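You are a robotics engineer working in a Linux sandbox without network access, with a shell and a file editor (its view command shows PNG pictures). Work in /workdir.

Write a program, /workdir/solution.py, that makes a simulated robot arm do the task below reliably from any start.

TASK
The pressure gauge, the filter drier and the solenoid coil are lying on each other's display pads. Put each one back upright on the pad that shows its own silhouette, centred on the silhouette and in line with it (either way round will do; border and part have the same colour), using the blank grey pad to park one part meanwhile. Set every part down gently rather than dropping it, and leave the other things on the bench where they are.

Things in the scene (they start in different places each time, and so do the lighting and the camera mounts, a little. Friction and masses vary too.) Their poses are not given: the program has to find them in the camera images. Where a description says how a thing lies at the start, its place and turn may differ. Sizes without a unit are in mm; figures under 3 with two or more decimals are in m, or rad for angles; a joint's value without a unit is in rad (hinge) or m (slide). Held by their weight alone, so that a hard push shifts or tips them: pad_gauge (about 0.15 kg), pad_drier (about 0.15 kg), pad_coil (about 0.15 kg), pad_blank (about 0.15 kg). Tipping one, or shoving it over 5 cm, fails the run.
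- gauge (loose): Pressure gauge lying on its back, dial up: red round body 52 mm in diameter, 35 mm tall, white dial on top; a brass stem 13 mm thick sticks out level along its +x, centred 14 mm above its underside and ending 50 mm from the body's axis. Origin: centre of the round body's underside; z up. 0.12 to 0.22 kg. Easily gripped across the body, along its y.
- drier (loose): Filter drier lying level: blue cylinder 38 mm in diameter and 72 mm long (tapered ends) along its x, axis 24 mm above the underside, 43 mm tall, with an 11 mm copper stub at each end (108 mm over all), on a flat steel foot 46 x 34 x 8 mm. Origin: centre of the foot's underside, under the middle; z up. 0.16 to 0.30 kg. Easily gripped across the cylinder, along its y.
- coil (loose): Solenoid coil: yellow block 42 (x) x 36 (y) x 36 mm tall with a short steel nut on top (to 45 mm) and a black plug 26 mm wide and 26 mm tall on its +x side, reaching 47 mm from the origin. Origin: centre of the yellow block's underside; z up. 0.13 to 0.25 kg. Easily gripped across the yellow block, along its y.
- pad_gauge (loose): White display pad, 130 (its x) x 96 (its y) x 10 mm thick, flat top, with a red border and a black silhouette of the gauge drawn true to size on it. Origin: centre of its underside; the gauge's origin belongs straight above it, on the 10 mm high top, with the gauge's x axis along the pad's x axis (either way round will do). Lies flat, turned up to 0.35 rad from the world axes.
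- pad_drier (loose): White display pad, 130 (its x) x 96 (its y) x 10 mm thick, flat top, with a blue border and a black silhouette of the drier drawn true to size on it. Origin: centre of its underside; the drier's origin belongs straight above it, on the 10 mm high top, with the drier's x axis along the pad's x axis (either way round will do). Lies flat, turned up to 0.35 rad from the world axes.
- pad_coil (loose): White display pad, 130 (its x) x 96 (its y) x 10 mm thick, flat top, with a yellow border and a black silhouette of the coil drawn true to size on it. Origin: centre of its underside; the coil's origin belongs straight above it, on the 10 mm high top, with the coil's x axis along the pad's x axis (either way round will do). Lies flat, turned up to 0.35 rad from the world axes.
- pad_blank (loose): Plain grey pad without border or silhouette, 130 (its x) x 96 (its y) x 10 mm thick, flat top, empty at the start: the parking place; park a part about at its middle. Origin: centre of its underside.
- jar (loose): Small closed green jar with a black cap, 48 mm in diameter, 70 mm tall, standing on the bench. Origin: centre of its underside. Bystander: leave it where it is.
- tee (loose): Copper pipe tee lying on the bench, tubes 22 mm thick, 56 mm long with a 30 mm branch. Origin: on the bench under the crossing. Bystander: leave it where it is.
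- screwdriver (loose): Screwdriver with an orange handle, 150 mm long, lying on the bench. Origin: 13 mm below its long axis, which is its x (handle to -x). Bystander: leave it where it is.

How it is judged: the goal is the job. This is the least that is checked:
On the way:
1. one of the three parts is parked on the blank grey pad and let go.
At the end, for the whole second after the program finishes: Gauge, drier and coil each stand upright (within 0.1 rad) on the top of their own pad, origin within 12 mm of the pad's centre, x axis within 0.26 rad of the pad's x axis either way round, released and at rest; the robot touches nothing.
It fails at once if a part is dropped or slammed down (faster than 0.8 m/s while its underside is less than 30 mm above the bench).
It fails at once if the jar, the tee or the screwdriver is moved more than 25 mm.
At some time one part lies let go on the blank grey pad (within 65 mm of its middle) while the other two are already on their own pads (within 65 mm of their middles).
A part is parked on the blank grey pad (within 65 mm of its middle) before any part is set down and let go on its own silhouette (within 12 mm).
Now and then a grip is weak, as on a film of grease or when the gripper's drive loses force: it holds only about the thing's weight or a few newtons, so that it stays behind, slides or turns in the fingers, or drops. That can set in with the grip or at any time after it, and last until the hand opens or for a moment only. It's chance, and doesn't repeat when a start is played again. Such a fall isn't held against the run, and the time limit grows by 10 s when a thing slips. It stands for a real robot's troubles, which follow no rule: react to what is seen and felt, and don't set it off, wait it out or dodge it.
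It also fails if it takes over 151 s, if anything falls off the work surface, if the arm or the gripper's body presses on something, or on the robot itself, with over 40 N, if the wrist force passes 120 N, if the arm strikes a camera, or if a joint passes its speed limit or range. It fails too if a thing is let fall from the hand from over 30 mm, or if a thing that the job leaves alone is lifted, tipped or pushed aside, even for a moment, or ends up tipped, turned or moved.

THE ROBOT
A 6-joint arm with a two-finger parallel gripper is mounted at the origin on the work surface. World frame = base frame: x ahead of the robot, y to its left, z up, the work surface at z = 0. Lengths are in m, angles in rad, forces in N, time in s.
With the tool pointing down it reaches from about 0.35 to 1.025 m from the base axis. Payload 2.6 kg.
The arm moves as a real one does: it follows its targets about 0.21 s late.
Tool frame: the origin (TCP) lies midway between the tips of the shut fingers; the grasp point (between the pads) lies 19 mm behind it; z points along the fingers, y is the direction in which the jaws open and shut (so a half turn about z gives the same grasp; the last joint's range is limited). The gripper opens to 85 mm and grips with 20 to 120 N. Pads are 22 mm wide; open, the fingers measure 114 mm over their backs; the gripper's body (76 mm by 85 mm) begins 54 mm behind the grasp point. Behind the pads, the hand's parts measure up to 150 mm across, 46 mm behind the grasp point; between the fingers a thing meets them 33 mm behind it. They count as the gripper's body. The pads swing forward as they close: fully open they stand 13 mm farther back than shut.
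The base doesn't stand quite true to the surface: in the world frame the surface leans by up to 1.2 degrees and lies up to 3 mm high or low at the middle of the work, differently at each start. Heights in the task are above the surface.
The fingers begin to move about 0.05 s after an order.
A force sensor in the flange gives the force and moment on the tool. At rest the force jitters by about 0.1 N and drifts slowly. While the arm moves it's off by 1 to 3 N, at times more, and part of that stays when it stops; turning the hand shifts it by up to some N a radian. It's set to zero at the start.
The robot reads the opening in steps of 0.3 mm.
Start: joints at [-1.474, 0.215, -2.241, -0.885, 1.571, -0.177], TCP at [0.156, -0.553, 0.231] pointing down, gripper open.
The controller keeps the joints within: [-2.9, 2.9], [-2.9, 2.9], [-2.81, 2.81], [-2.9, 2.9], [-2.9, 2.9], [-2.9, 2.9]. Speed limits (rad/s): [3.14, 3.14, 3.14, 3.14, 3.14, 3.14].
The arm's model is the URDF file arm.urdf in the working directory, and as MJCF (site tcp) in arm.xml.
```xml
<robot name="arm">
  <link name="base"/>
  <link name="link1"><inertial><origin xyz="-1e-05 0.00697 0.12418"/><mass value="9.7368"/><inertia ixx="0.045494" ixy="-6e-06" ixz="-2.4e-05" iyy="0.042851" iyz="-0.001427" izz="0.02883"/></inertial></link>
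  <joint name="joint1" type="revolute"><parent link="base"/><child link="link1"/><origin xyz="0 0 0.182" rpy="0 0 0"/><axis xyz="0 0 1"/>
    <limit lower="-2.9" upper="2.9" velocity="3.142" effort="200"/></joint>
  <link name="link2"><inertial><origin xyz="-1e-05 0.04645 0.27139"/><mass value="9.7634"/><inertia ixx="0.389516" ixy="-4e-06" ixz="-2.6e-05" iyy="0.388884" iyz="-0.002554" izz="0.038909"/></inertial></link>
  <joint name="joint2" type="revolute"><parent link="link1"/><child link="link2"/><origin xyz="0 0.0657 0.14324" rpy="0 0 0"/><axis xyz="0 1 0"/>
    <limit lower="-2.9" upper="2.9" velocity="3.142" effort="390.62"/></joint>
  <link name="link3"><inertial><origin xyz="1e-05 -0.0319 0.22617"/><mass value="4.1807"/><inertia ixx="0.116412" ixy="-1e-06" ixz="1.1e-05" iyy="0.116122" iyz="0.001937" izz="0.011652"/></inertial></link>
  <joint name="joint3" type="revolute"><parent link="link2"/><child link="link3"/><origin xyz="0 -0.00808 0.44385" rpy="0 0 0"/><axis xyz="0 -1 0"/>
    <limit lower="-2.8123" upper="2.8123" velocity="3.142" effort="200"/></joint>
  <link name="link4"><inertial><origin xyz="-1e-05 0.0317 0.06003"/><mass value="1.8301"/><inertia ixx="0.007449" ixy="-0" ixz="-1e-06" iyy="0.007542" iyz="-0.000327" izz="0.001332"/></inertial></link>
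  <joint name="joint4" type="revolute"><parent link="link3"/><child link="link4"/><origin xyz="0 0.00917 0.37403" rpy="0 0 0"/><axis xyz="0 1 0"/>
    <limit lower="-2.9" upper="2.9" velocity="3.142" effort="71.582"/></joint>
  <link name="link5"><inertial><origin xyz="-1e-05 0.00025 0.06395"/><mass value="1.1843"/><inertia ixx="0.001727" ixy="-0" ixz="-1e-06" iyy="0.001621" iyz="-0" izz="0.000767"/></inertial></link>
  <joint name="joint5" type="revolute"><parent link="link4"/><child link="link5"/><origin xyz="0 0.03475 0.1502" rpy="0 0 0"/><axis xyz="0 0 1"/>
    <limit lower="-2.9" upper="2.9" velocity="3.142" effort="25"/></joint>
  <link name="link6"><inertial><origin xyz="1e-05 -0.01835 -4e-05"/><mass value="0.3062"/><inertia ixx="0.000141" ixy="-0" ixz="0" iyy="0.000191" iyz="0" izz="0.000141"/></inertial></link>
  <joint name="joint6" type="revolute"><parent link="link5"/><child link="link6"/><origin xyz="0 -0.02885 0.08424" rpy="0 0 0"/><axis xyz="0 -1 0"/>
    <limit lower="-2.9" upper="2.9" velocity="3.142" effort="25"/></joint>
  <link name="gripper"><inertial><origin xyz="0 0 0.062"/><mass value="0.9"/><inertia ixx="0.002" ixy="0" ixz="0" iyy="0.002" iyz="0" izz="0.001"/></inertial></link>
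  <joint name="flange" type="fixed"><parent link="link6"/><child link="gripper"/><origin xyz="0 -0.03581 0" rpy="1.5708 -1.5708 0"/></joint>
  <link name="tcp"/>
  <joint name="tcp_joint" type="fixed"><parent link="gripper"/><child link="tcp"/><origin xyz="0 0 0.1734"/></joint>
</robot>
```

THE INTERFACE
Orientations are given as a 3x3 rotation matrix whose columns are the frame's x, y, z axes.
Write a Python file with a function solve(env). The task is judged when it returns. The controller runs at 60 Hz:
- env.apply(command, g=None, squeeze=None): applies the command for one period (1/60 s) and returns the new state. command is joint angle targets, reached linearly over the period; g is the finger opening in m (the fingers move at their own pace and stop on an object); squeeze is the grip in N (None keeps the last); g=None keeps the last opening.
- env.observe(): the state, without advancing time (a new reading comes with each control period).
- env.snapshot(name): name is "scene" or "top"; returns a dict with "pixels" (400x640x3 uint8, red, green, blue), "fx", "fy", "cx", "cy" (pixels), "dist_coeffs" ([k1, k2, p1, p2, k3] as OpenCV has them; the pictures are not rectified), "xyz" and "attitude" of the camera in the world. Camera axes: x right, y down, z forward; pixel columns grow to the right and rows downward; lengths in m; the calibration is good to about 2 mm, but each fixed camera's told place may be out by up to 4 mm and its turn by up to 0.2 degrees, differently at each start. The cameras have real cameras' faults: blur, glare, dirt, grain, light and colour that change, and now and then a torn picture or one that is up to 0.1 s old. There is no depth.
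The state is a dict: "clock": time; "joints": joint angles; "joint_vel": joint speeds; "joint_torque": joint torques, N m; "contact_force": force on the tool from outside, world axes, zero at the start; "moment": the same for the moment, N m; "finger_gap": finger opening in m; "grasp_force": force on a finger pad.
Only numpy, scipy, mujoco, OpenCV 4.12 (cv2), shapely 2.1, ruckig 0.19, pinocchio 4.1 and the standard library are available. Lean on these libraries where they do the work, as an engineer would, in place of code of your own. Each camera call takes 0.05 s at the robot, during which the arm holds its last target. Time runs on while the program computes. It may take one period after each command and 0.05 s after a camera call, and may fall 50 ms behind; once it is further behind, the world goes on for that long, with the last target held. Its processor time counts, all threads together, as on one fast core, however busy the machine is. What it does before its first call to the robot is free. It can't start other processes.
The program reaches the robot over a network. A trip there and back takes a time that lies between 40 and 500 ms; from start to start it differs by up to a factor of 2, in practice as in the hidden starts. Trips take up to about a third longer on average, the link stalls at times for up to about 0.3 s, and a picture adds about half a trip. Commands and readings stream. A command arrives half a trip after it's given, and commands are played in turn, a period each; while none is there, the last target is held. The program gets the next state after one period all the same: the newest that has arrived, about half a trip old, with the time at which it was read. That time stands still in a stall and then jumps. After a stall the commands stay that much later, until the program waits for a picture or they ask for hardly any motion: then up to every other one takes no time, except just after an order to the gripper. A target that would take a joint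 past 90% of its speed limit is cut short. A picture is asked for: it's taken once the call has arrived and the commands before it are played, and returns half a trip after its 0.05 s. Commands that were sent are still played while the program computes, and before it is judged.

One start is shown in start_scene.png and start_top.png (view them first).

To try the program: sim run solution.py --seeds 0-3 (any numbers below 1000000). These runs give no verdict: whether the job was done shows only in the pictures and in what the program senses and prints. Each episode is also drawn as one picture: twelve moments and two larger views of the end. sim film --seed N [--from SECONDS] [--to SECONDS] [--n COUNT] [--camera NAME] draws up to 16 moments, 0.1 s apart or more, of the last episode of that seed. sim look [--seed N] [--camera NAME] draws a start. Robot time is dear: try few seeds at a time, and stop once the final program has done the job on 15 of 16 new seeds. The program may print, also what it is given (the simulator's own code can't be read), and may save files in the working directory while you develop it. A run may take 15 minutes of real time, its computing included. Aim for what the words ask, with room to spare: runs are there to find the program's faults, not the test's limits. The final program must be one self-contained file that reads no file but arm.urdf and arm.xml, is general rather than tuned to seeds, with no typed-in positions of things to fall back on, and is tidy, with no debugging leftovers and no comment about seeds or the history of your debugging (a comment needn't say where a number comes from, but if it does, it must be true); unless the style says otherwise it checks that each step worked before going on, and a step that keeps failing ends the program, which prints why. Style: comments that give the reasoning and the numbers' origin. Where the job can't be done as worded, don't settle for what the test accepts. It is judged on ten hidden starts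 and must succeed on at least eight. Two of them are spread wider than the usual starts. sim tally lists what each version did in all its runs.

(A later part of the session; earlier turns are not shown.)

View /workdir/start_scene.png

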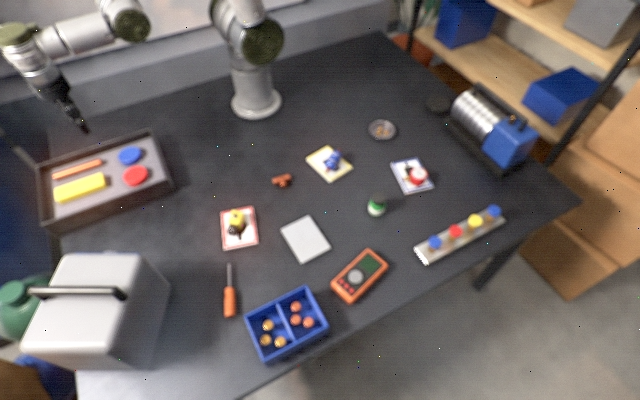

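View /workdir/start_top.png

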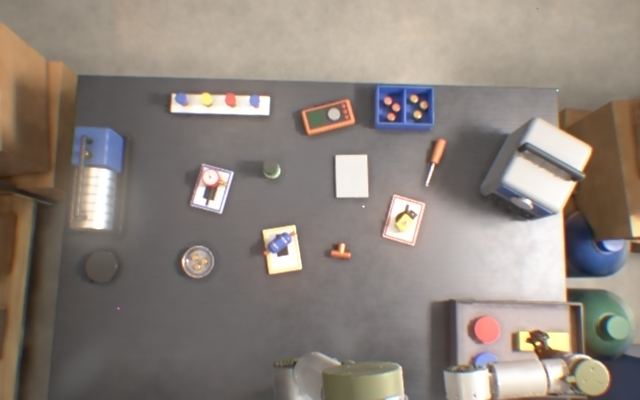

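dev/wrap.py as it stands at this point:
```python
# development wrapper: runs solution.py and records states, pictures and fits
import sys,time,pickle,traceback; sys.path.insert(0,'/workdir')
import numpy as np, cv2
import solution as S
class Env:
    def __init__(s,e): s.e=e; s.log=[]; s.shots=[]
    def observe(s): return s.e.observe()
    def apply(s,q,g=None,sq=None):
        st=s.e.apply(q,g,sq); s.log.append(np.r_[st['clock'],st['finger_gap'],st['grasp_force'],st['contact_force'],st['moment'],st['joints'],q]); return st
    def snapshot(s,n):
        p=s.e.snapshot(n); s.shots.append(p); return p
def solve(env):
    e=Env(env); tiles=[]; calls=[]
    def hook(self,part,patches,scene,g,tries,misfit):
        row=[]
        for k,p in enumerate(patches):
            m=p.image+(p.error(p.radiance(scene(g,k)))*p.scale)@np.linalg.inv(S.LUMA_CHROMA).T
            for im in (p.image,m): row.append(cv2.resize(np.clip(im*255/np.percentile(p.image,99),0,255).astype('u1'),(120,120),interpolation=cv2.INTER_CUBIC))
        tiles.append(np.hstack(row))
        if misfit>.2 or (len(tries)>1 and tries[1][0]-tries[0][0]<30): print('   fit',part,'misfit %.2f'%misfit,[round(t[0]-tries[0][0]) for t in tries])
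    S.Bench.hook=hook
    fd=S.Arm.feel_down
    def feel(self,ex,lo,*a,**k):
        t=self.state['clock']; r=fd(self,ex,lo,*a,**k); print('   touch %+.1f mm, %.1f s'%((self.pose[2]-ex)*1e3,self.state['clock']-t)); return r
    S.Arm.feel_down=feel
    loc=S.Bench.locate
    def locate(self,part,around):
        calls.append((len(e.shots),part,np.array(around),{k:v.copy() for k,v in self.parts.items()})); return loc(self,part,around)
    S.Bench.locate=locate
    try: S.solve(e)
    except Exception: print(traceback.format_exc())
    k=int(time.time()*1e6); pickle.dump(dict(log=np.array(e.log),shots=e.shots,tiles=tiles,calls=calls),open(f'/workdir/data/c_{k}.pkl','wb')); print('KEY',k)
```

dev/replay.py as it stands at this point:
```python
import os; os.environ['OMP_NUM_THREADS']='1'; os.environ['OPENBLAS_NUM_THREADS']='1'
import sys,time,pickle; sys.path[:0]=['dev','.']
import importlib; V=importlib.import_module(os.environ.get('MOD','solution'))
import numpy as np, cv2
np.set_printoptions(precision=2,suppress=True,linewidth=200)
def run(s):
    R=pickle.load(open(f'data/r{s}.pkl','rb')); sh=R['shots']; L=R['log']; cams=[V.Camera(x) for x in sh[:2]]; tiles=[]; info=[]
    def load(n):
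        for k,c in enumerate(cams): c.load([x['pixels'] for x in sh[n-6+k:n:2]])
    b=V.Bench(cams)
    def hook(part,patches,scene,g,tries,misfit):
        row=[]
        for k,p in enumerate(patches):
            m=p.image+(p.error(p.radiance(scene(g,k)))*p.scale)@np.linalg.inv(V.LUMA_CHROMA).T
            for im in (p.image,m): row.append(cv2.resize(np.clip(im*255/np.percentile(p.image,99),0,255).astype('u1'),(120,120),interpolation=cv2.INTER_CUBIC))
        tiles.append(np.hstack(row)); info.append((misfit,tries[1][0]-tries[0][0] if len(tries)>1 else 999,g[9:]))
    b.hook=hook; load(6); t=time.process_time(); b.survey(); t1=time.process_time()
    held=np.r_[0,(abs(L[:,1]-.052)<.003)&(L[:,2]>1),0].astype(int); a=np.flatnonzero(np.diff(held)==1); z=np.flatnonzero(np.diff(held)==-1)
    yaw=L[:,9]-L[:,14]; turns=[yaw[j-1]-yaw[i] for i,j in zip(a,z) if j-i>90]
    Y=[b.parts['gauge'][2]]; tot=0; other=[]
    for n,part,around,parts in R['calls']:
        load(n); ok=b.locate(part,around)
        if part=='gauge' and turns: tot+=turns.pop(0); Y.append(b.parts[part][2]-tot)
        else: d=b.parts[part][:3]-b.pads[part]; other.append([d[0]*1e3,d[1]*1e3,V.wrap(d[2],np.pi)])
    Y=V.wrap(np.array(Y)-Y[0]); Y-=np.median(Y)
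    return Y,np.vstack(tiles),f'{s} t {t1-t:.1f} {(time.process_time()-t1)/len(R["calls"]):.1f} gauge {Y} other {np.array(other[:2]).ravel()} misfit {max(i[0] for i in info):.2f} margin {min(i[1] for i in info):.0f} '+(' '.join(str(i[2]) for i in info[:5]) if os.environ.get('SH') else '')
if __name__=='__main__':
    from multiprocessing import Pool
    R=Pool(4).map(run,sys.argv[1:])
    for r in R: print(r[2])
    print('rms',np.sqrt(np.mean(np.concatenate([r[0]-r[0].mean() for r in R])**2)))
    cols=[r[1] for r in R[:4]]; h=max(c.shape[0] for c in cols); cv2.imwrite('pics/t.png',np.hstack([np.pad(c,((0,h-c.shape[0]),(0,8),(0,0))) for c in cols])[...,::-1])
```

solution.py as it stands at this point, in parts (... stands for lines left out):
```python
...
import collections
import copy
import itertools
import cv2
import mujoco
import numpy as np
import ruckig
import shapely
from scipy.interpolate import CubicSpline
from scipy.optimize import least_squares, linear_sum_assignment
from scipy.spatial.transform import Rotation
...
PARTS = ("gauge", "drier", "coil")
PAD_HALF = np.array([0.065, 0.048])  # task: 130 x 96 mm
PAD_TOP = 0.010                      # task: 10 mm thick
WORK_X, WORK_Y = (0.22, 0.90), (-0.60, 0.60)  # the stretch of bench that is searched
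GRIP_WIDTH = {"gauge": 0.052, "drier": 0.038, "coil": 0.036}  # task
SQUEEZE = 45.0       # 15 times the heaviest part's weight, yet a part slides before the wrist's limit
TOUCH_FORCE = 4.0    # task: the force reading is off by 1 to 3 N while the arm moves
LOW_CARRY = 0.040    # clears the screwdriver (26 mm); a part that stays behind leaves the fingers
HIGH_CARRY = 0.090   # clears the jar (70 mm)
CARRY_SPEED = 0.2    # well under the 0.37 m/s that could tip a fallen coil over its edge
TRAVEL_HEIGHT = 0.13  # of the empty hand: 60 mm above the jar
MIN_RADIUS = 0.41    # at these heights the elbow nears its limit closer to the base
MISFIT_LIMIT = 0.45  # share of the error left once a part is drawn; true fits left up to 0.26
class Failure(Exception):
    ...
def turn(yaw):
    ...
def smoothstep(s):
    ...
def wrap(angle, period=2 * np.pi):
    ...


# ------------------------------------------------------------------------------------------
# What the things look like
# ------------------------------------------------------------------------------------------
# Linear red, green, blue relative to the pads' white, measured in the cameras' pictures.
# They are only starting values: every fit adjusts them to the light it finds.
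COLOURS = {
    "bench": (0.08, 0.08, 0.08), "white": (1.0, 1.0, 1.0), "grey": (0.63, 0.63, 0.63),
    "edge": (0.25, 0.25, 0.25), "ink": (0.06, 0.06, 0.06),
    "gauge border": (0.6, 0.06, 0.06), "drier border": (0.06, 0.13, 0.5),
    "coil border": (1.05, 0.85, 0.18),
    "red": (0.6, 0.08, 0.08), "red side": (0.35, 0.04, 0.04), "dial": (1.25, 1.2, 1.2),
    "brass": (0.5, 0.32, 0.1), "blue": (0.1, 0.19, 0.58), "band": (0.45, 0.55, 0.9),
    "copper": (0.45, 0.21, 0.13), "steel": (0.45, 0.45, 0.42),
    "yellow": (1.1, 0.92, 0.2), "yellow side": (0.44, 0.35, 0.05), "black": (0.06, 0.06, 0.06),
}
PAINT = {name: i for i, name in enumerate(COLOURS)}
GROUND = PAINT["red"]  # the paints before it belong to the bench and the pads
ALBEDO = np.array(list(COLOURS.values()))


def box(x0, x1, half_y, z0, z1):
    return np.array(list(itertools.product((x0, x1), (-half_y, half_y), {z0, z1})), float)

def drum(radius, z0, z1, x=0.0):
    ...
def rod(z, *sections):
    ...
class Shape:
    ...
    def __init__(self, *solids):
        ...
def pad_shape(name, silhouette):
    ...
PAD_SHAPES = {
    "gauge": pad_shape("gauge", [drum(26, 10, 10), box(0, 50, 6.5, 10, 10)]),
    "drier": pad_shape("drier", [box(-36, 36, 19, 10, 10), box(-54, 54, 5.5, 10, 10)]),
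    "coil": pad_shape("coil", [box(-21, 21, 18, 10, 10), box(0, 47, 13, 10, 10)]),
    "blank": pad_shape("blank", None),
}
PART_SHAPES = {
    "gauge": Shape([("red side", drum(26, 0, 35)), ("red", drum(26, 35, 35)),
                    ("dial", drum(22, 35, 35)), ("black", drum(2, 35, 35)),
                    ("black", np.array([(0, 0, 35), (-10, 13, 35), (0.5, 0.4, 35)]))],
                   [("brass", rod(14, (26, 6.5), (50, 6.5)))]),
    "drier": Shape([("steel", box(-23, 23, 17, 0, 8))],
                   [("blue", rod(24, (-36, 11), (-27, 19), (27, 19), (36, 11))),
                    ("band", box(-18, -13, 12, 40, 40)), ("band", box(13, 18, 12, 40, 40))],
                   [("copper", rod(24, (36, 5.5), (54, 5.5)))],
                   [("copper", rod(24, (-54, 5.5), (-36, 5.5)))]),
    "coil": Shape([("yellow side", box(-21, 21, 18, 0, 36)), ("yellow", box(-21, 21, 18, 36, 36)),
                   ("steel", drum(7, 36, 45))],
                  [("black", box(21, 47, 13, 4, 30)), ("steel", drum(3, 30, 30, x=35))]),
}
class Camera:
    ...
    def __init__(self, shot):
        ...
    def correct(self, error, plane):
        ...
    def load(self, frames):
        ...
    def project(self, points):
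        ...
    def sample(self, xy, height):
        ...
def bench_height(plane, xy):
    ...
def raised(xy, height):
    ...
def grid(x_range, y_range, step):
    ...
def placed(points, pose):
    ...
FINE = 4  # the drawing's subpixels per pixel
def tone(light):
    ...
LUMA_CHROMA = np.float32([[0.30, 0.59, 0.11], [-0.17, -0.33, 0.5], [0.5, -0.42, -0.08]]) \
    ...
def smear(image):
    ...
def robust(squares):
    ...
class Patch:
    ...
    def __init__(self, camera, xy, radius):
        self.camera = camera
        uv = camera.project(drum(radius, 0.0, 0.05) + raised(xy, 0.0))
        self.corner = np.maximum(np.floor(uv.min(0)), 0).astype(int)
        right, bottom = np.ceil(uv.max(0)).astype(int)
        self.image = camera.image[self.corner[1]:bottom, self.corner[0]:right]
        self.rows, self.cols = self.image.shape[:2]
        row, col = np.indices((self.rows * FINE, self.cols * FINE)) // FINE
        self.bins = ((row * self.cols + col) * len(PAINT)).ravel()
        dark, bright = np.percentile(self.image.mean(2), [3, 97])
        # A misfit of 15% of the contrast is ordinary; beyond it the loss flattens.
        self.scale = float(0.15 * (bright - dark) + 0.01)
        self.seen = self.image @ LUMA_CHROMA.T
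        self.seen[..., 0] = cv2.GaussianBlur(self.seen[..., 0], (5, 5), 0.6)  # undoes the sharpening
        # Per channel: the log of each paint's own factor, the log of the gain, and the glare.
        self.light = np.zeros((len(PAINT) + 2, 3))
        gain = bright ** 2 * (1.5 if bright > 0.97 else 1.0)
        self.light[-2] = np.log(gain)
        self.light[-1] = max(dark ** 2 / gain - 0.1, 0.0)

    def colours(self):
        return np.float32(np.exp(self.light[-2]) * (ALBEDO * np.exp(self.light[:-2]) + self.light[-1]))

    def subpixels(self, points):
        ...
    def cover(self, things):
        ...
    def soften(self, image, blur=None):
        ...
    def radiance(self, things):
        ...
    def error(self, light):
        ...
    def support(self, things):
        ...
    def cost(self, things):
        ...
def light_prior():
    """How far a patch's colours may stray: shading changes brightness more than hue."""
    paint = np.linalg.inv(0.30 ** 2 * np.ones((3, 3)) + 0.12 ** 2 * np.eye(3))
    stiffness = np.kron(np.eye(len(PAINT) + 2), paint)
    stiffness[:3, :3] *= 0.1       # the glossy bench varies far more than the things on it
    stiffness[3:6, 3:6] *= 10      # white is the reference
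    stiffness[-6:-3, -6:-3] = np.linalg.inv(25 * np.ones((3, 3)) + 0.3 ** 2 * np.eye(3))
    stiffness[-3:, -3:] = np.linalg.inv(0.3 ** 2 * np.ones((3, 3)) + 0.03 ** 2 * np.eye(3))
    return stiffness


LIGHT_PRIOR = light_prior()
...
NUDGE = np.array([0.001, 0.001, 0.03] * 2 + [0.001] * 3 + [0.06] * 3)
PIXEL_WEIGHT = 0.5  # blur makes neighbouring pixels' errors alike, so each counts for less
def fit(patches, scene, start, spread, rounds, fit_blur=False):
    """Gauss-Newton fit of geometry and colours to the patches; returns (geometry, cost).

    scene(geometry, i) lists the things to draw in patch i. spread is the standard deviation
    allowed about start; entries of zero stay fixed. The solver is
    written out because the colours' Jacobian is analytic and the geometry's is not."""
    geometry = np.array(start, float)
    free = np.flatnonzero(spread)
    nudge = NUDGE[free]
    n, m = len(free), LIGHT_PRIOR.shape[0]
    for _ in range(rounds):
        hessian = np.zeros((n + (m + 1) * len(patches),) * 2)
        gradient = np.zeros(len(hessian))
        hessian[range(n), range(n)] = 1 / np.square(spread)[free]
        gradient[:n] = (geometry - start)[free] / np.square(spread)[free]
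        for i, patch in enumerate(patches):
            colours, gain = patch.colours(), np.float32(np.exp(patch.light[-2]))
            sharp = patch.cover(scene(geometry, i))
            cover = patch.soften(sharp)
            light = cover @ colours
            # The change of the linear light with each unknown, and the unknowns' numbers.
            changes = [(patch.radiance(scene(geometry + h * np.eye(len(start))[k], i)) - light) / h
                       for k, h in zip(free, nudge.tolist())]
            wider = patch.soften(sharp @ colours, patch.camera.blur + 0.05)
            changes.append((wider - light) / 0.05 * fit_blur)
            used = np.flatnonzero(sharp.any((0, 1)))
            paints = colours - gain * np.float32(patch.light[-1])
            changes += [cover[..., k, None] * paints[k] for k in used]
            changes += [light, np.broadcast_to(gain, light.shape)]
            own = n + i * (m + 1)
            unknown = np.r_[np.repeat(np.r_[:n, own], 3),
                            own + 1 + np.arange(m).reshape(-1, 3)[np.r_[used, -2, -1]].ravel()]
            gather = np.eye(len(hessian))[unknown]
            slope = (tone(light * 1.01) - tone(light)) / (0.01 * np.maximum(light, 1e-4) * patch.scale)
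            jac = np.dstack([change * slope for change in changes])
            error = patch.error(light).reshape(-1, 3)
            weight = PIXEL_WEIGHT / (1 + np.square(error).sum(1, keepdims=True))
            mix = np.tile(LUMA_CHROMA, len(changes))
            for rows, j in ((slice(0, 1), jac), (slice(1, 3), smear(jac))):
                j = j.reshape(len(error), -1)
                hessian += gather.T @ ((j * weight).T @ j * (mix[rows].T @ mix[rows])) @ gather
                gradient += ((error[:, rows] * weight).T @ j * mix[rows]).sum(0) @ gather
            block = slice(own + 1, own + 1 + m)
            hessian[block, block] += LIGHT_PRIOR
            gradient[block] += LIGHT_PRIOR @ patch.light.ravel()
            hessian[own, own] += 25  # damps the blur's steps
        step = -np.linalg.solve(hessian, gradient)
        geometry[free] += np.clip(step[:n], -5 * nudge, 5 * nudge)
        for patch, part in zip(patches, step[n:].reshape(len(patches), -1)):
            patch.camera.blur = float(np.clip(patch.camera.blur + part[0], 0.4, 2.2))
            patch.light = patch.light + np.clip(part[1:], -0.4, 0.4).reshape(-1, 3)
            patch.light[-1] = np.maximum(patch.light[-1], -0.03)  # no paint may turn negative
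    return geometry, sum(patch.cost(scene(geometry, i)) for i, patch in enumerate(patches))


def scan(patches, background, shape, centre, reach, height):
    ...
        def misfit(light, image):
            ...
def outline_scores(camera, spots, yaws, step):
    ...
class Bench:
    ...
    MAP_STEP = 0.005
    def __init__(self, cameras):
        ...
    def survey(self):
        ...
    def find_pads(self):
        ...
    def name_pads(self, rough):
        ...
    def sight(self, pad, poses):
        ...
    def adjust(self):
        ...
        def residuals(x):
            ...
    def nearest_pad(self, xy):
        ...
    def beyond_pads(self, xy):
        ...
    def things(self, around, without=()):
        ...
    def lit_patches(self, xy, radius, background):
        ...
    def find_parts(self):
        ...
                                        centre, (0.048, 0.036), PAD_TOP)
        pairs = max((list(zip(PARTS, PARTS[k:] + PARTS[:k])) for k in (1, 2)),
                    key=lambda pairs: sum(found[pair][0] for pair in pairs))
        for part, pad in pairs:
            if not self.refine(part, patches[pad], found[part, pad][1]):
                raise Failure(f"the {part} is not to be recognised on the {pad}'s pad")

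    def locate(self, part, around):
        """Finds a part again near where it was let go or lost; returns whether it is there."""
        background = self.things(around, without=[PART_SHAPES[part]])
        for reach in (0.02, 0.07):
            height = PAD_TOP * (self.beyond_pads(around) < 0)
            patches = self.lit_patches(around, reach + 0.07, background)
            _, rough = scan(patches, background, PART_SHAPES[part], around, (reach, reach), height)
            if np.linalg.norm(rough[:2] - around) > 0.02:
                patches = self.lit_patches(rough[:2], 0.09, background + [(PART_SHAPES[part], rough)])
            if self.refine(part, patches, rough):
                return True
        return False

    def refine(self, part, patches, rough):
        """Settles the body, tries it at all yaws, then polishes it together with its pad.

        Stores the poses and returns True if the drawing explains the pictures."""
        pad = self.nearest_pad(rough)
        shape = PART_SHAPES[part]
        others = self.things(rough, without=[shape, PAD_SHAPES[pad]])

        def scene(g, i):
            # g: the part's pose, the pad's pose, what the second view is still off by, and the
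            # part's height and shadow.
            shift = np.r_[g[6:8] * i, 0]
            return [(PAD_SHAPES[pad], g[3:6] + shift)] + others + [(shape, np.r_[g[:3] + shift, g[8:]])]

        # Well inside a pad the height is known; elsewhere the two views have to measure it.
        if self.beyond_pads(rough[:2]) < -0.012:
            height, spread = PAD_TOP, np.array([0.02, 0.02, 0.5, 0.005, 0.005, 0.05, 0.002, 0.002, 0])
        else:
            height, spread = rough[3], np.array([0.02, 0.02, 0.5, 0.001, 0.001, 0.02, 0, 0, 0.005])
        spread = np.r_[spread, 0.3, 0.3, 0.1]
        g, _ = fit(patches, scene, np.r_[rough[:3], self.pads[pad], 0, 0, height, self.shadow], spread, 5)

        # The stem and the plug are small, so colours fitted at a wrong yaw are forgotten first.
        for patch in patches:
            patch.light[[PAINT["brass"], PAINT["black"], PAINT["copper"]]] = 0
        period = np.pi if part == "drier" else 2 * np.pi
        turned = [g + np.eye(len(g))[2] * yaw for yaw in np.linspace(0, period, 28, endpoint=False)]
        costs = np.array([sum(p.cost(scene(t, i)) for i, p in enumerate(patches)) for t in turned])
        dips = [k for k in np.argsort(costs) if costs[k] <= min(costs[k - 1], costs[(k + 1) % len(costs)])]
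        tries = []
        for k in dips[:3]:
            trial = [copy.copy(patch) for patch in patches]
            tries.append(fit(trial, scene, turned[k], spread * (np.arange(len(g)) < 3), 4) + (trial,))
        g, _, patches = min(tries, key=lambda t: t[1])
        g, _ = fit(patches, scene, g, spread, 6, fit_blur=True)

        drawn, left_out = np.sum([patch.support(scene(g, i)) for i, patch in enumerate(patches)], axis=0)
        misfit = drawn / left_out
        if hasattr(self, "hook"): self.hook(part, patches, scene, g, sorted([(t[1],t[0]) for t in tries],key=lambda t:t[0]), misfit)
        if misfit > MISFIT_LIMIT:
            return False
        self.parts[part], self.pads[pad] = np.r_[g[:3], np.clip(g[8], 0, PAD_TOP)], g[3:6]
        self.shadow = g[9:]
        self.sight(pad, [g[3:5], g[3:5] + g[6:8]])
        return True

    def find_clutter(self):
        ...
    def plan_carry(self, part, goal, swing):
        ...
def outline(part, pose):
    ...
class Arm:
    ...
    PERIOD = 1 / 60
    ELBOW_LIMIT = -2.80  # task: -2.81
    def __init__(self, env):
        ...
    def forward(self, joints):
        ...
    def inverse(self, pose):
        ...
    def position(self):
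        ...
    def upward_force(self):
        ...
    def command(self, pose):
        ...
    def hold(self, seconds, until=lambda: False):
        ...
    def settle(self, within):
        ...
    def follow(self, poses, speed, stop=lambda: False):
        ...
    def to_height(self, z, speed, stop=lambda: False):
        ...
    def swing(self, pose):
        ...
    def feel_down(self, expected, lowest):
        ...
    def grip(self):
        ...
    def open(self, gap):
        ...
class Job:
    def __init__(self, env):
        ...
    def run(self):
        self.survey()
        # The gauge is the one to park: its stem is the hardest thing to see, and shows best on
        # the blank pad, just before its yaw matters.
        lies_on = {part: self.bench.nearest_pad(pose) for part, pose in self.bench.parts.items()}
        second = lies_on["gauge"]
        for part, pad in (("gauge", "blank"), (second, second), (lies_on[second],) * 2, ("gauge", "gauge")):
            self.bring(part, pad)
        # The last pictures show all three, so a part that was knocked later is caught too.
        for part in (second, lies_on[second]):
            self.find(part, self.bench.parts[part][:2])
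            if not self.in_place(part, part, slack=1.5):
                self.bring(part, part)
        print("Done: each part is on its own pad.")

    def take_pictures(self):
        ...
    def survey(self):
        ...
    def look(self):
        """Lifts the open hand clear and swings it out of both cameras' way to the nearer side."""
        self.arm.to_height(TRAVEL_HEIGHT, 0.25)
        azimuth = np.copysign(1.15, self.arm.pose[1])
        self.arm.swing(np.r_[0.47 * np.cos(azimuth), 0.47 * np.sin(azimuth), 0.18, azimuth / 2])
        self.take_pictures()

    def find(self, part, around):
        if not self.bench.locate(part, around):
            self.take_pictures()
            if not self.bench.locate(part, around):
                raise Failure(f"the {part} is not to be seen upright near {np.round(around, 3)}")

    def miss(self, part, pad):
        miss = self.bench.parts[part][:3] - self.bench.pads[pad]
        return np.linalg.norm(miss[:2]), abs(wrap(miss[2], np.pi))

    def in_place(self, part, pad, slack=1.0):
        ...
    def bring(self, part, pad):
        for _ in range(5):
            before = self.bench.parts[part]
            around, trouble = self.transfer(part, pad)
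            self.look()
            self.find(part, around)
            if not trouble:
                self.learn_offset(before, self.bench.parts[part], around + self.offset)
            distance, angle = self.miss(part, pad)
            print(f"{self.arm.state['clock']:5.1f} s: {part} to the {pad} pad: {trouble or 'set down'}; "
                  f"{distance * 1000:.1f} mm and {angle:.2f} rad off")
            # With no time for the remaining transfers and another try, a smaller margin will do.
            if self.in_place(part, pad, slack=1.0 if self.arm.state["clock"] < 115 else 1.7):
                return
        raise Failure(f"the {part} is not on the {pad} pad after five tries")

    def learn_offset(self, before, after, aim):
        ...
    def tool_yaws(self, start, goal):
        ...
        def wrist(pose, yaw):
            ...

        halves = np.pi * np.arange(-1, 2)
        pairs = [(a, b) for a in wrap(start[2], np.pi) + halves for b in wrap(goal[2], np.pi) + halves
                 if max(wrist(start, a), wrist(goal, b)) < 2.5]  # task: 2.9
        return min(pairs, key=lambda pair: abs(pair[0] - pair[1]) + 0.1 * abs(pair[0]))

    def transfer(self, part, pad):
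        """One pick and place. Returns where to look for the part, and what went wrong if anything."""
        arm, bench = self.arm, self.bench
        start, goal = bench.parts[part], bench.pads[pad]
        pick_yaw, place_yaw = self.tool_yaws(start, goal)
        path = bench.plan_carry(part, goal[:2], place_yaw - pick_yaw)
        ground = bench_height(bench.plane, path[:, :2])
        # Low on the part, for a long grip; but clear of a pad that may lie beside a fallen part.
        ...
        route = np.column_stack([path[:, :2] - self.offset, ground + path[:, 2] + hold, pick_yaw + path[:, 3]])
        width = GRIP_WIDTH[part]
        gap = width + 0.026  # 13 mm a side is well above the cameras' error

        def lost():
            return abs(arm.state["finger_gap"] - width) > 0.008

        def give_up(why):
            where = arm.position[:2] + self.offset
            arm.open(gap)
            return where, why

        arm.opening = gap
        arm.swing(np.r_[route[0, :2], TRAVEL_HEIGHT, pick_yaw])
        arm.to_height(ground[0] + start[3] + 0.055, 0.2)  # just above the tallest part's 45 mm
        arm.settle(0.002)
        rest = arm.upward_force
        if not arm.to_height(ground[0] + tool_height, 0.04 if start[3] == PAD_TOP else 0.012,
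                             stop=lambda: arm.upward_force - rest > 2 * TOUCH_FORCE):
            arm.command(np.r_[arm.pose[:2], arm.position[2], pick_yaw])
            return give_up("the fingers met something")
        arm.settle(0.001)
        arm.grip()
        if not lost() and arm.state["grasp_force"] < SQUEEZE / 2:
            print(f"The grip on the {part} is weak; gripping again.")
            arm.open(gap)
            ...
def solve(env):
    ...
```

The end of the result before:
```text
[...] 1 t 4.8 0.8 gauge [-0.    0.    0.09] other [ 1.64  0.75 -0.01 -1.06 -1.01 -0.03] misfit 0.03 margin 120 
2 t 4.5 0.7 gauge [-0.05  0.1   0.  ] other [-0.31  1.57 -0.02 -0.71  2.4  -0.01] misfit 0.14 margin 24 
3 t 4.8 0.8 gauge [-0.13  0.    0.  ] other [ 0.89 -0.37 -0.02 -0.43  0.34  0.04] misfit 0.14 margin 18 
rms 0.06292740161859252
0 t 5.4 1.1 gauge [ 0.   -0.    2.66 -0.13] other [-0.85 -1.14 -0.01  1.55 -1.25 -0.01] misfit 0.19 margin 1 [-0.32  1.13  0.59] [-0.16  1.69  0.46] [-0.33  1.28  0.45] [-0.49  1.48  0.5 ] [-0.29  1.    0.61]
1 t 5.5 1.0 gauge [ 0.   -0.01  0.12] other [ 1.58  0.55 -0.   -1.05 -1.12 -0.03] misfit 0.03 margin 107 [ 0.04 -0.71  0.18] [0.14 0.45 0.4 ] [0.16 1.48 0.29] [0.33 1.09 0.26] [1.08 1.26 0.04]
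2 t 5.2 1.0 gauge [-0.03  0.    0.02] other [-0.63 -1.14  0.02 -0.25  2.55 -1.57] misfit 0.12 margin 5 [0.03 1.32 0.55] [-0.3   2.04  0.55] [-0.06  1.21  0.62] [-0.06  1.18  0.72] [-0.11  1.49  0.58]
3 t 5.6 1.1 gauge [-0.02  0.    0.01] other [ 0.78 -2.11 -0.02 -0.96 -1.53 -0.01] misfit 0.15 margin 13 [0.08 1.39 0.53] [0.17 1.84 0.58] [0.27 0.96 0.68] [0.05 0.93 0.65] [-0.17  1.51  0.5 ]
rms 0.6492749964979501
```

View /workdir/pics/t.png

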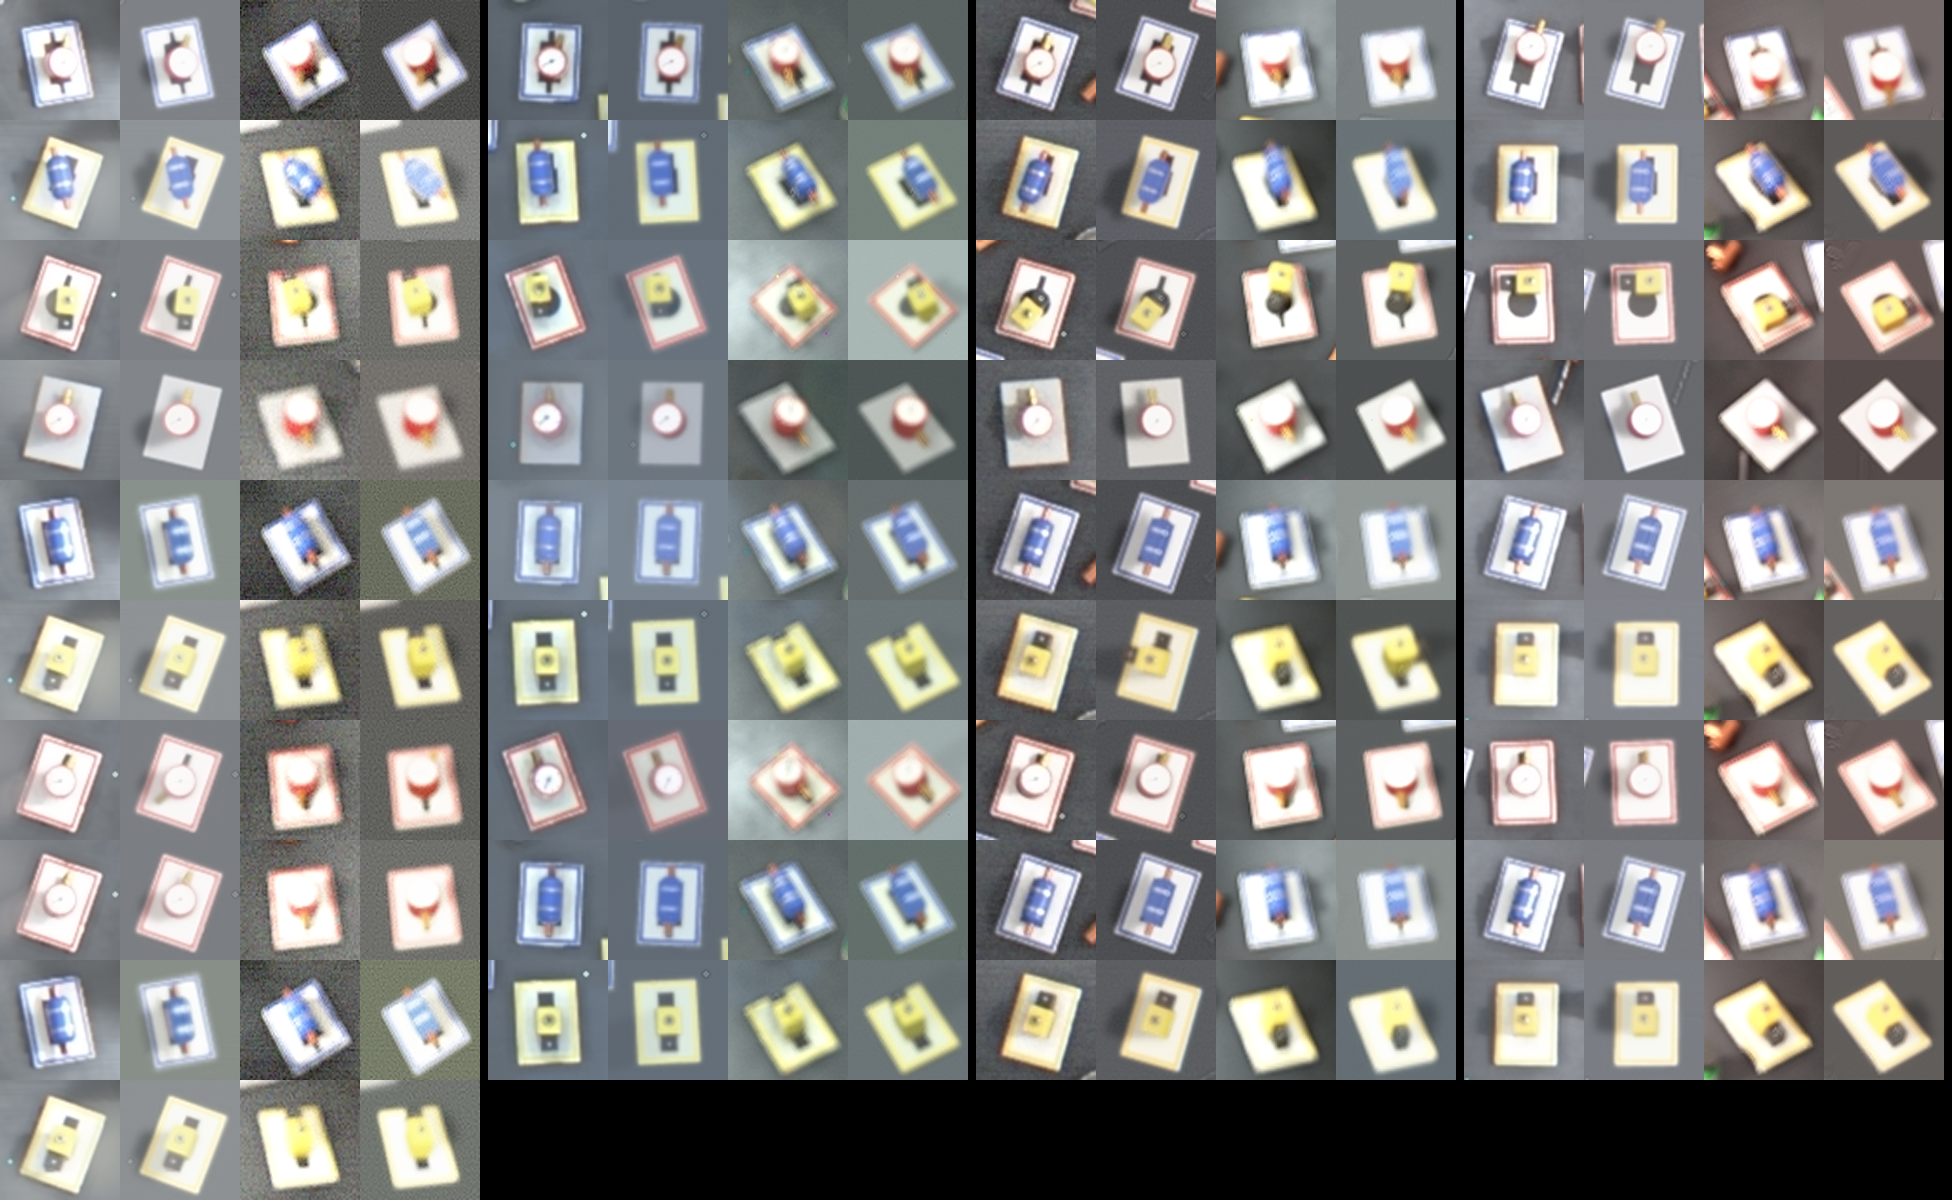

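```bash
cd /workdir; python - <<'E'
s=open('solution.py').read()
s=s.replace("\n            patch.light[-1] = np.maximum(patch.light[-1], -0.03)  # no paint may turn negative","")
s=s.replace("# Per channel: the log of each paint's own factor, the log of the gain, and the glare.","# Per channel, the logs of each paint's own factor, of the gain and of the glare's factor.")
s=s.replace("        self.light[-1] = max(dark ** 2 / gain - 0.1, 0.0)","        self.light[-1] = np.log(max(dark ** 2 / gain / GLARE, 0.5))")
s=s.replace("(ALBEDO * np.exp(self.light[:-2]) + self.light[-1]))","(ALBEDO * np.exp(self.light[:-2]) + GLARE * np.exp(self.light[-1])))")
s=s.replace("            colours, gain = patch.colours(), np.float32(np.exp(patch.light[-2]))","            colours, glare = patch.colours(), np.float32(GLARE * np.exp(patch.light[-2:].sum(0)))")
s=s.replace("paints = colours - gain * np.float32(patch.light[-1])","paints = colours - glare").replace("np.broadcast_to(gain, light.shape)","cover.sum(2, keepdims=True) * glare")
s=s.replace("np.linalg.inv(0.3 ** 2 * np.ones((3, 3)) + 0.03 ** 2 * np.eye(3))","np.linalg.inv(np.ones((3, 3)) + 0.2 ** 2 * np.eye(3))")
a=s.index('COLOURS = {'); b=s.index('PAINT =')
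s=s[:a]+'''COLOURS = {
    "bench": (0.05, 0.05, 0.05), "white": (1.0, 1.0, 1.0), "grey": (0.57, 0.57, 0.57),
    "edge": (0.22, 0.22, 0.22), "ink": (0.025, 0.025, 0.025),
    "gauge border": (0.65, 0.025, 0.025), "drier border": (0.025, 0.09, 0.47),
    "coil border": (1.0, 0.8, 0.15),
    "red": (0.56, 0.04, 0.04), "red side": (0.32, 0.01, 0.01), "dial": (1.2, 1.2, 1.15),
    "brass": (0.47, 0.29, 0.06), "blue": (0.07, 0.16, 0.53), "band": (0.45, 0.55, 0.9),
    "copper": (0.42, 0.18, 0.1), "steel": (0.36, 0.36, 0.34),
    "yellow": (1.0, 0.86, 0.18), "yellow side": (0.41, 0.32, 0.02), "black": (0.025, 0.025, 0.025),
}
GLARE = 0.04  # the stray light that lies over everything, on the same scale
'''+s[b:]
s=s.replace("def locate(self, part, around):","def locate(self, part, around, yaw=None):").replace("if self.refine(part, patches, rough):\n                return True","if self.refine(part, patches, rough, yaw):\n                return True")
s=s.replace("def refine(self, part, patches, rough):","def refine(self, part, patches, rough, likely_yaw=None):")
s=s.replace('''        g, _, patches = min(tries, key=lambda t: t[1])
''','''
        def surprise(g):
            # A dark plug or a thin stem can be mistaken for ink or shadow, so it takes clear
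            # evidence to believe that a part is not turned the way the hand left it.
            return 60 * (likely_yaw is not None and abs(wrap(g[2] - likely_yaw, period)) > 0.5)

        g, _, patches = min(tries, key=lambda t: t[1] + surprise(t[0]))
''')
s=s.replace('''    def find(self, part, around):
        if not self.bench.locate(part, around):
            self.take_pictures()
            if not self.bench.locate(part, around):
                raise Failure(f"the {part} is not to be seen upright near {np.round(around, 3)}")''','''    def find(self, part, expected):
        if not self.bench.locate(part, expected[:2], expected[2]):
            self.take_pictures()
            if not self.bench.locate(part, expected[:2], expected[2]):
                raise Failure(f"the {part} is not to be seen upright near {np.round(expected[:2], 3)}")''')
s=s.replace("self.find(part, self.bench.parts[part][:2])","self.find(part, self.bench.parts[part])")
s=s.replace("around, trouble = self.transfer","expected, trouble = self.transfer").replace("self.find(part, around)","self.find(part, expected)").replace("around + self.offset)","expected[:2])")
s=s.replace('''        def give_up(why):
            where = arm.position[:2] + self.offset
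            arm.open(gap)
            return where, why
''','''        def let_go(trouble):
            expected = np.r_[arm.position[:2] + self.offset, start[2] + arm.pose[3] - pick_yaw]
            arm.open(gap)
            return expected, trouble
''').replace("give_up(","let_go(").replace("        arm.open(gap)\n        return route[-1, :2], trouble","        return let_go(trouble)").replace("Returns where to look for the part, and","Returns the part's likely (x, y, yaw), and")
open('solution.py','w').write(s)
t=open('dev/wrap.py').read()
t=t.replace("def locate(self,part,around):","def locate(self,part,around,yaw=None):").replace("np.array(around),{","np.r_[around,yaw],{").replace("loc(self,part,around)","loc(self,part,around,yaw)")
open('dev/wrap.py','w').write(t)
t=open('dev/replay.py').read()
t=t.replace("b.locate(part,around)","b.locate(part,around[:2])")
open('dev/replay.py','w').write(t)
E
SH=1 python dev/replay.py 0 1 2 3; python dev/vtest.py 0 24 > vt.txt; grep -o 'misfit.*' vt.txt | sort -k3 -n | awk 'NF>2' | head -8;  grep -o 'misfit.*' vt.txt | sort -k2 -n | tail -4; tail -20 vt.txt
```

View /workdir/pics/v0.png

```text
0 t 5.4 1.0 gauge [ 0.08  0.07 -0.07 -0.07] other [-0.52 -1.43 -0.01  1.48 -1.12 -0.01] misfit 0.15 margin 111 [-0.32  1.16  0.6 ] [-0.11  1.67  0.48] [-0.32  1.26  0.46] [-0.47  1.44  0.52] [-0.35  1.07  0.6 ]
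1 t 5.5 1.0 gauge [-0.    0.    0.09] other [ 1.17  0.6  -0.01 -0.82 -0.92 -0.03] misfit 0.03 margin 92 [ 0.03 -0.7   0.17] [0.15 0.27 0.55] [2.26 0.92 0.31] [1.56 0.54 0.21] [1.43 0.   0.22]
2 t 5.1 0.9 gauge [-0.04  0.    0.02] other [-0.71 -1.04  0.02 -0.49  0.48 -0.05] misfit 0.08 margin 104 [0.03 1.31 0.55] [-0.24  2.03  0.56] [-0.05  1.18  0.62] [-0.07  1.2   0.71] [-0.11  1.51  0.59]
3 t 5.4 1.1 gauge [-0.02  0.    0.  ] other [ 0.79 -2.34 -0.01  0.34 -1.54  0.01] misfit 0.13 margin 127 [0.08 1.4  0.52] [0.23 1.82 0.59] [0.27 0.98 0.68] [0.03 0.96 0.64] [-0.16  1.53  0.5 ]
rms 0.04671681838060147
misfit 0.03 39@1.3 76@2.7
misfit 0.04 39@2.6 47@-1.7
misfit 0.03 76@-2.8 137@1.0
misfit 0.07 82@2.5 108@-3.1
misfit 0.05 99@1.6 119@-2.6
misfit 0.02 100@-3.0 130@1.9
misfit 0.04 104@2.4 141@1.1
misfit 0.03 105@-2.9 139@2.1
misfit 0.13 
misfit 0.14 
misfit 0.15 
misfit 0.20 
bench [array([0.05, 0.06, 0.06]), array([0.04, 0.04, 0.04])]
white [array([1.03, 1.02, 1.01]), array([1.01, 1.02, 1.  ])]
grey [array([0.52, 0.51, 0.51]), array([0.54, 0.55, 0.56])]
edge [array([0.21, 0.21, 0.22]), array([0.19, 0.19, 0.21])]
ink [array([0.03, 0.02, 0.02]), array([0.03, 0.03, 0.03])]
gauge border [array([0.61, 0.02, 0.02]), array([0.81, 0.03, 0.03])]
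drier border [array([0.02, 0.08, 0.4 ]), array([0.03, 0.1 , 0.6 ])]
coil border [array([0.99, 0.74, 0.15]), array([1.15, 0.88, 0.15])]
red [array([0.54, 0.04, 0.04]), array([0.69, 0.05, 0.05])]
red side [array([0.25, 0.01, 0.01]), array([0.29, 0.01, 0.01])]
dial [array([1.11, 1.08, 0.98]), array([1.29, 1.18, 1.14])]
brass [array([0.37, 0.24, 0.05]), array([0.34, 0.19, 0.04])]
blue [array([0.06, 0.15, 0.47]), array([0.08, 0.16, 0.54])]
band [array([0.51, 0.6 , 0.89]), array([0.48, 0.57, 0.89])]
copper [array([0.38, 0.17, 0.09]), array([0.37, 0.14, 0.08])]
steel [array([0.35, 0.33, 0.3 ]), array([0.28, 0.29, 0.28])]
yellow [array([0.83, 0.75, 0.2 ]), array([1.02, 0.82, 0.17])]
yellow side [array([0.33, 0.26, 0.02]), array([0.33, 0.26, 0.02])]
black [array([0.03, 0.03, 0.03]), array([0.03, 0.03, 0.03])]
veil [array([0.45, 0.96, 1.38]), array([-0.95, -0.19,  0.88])]
```

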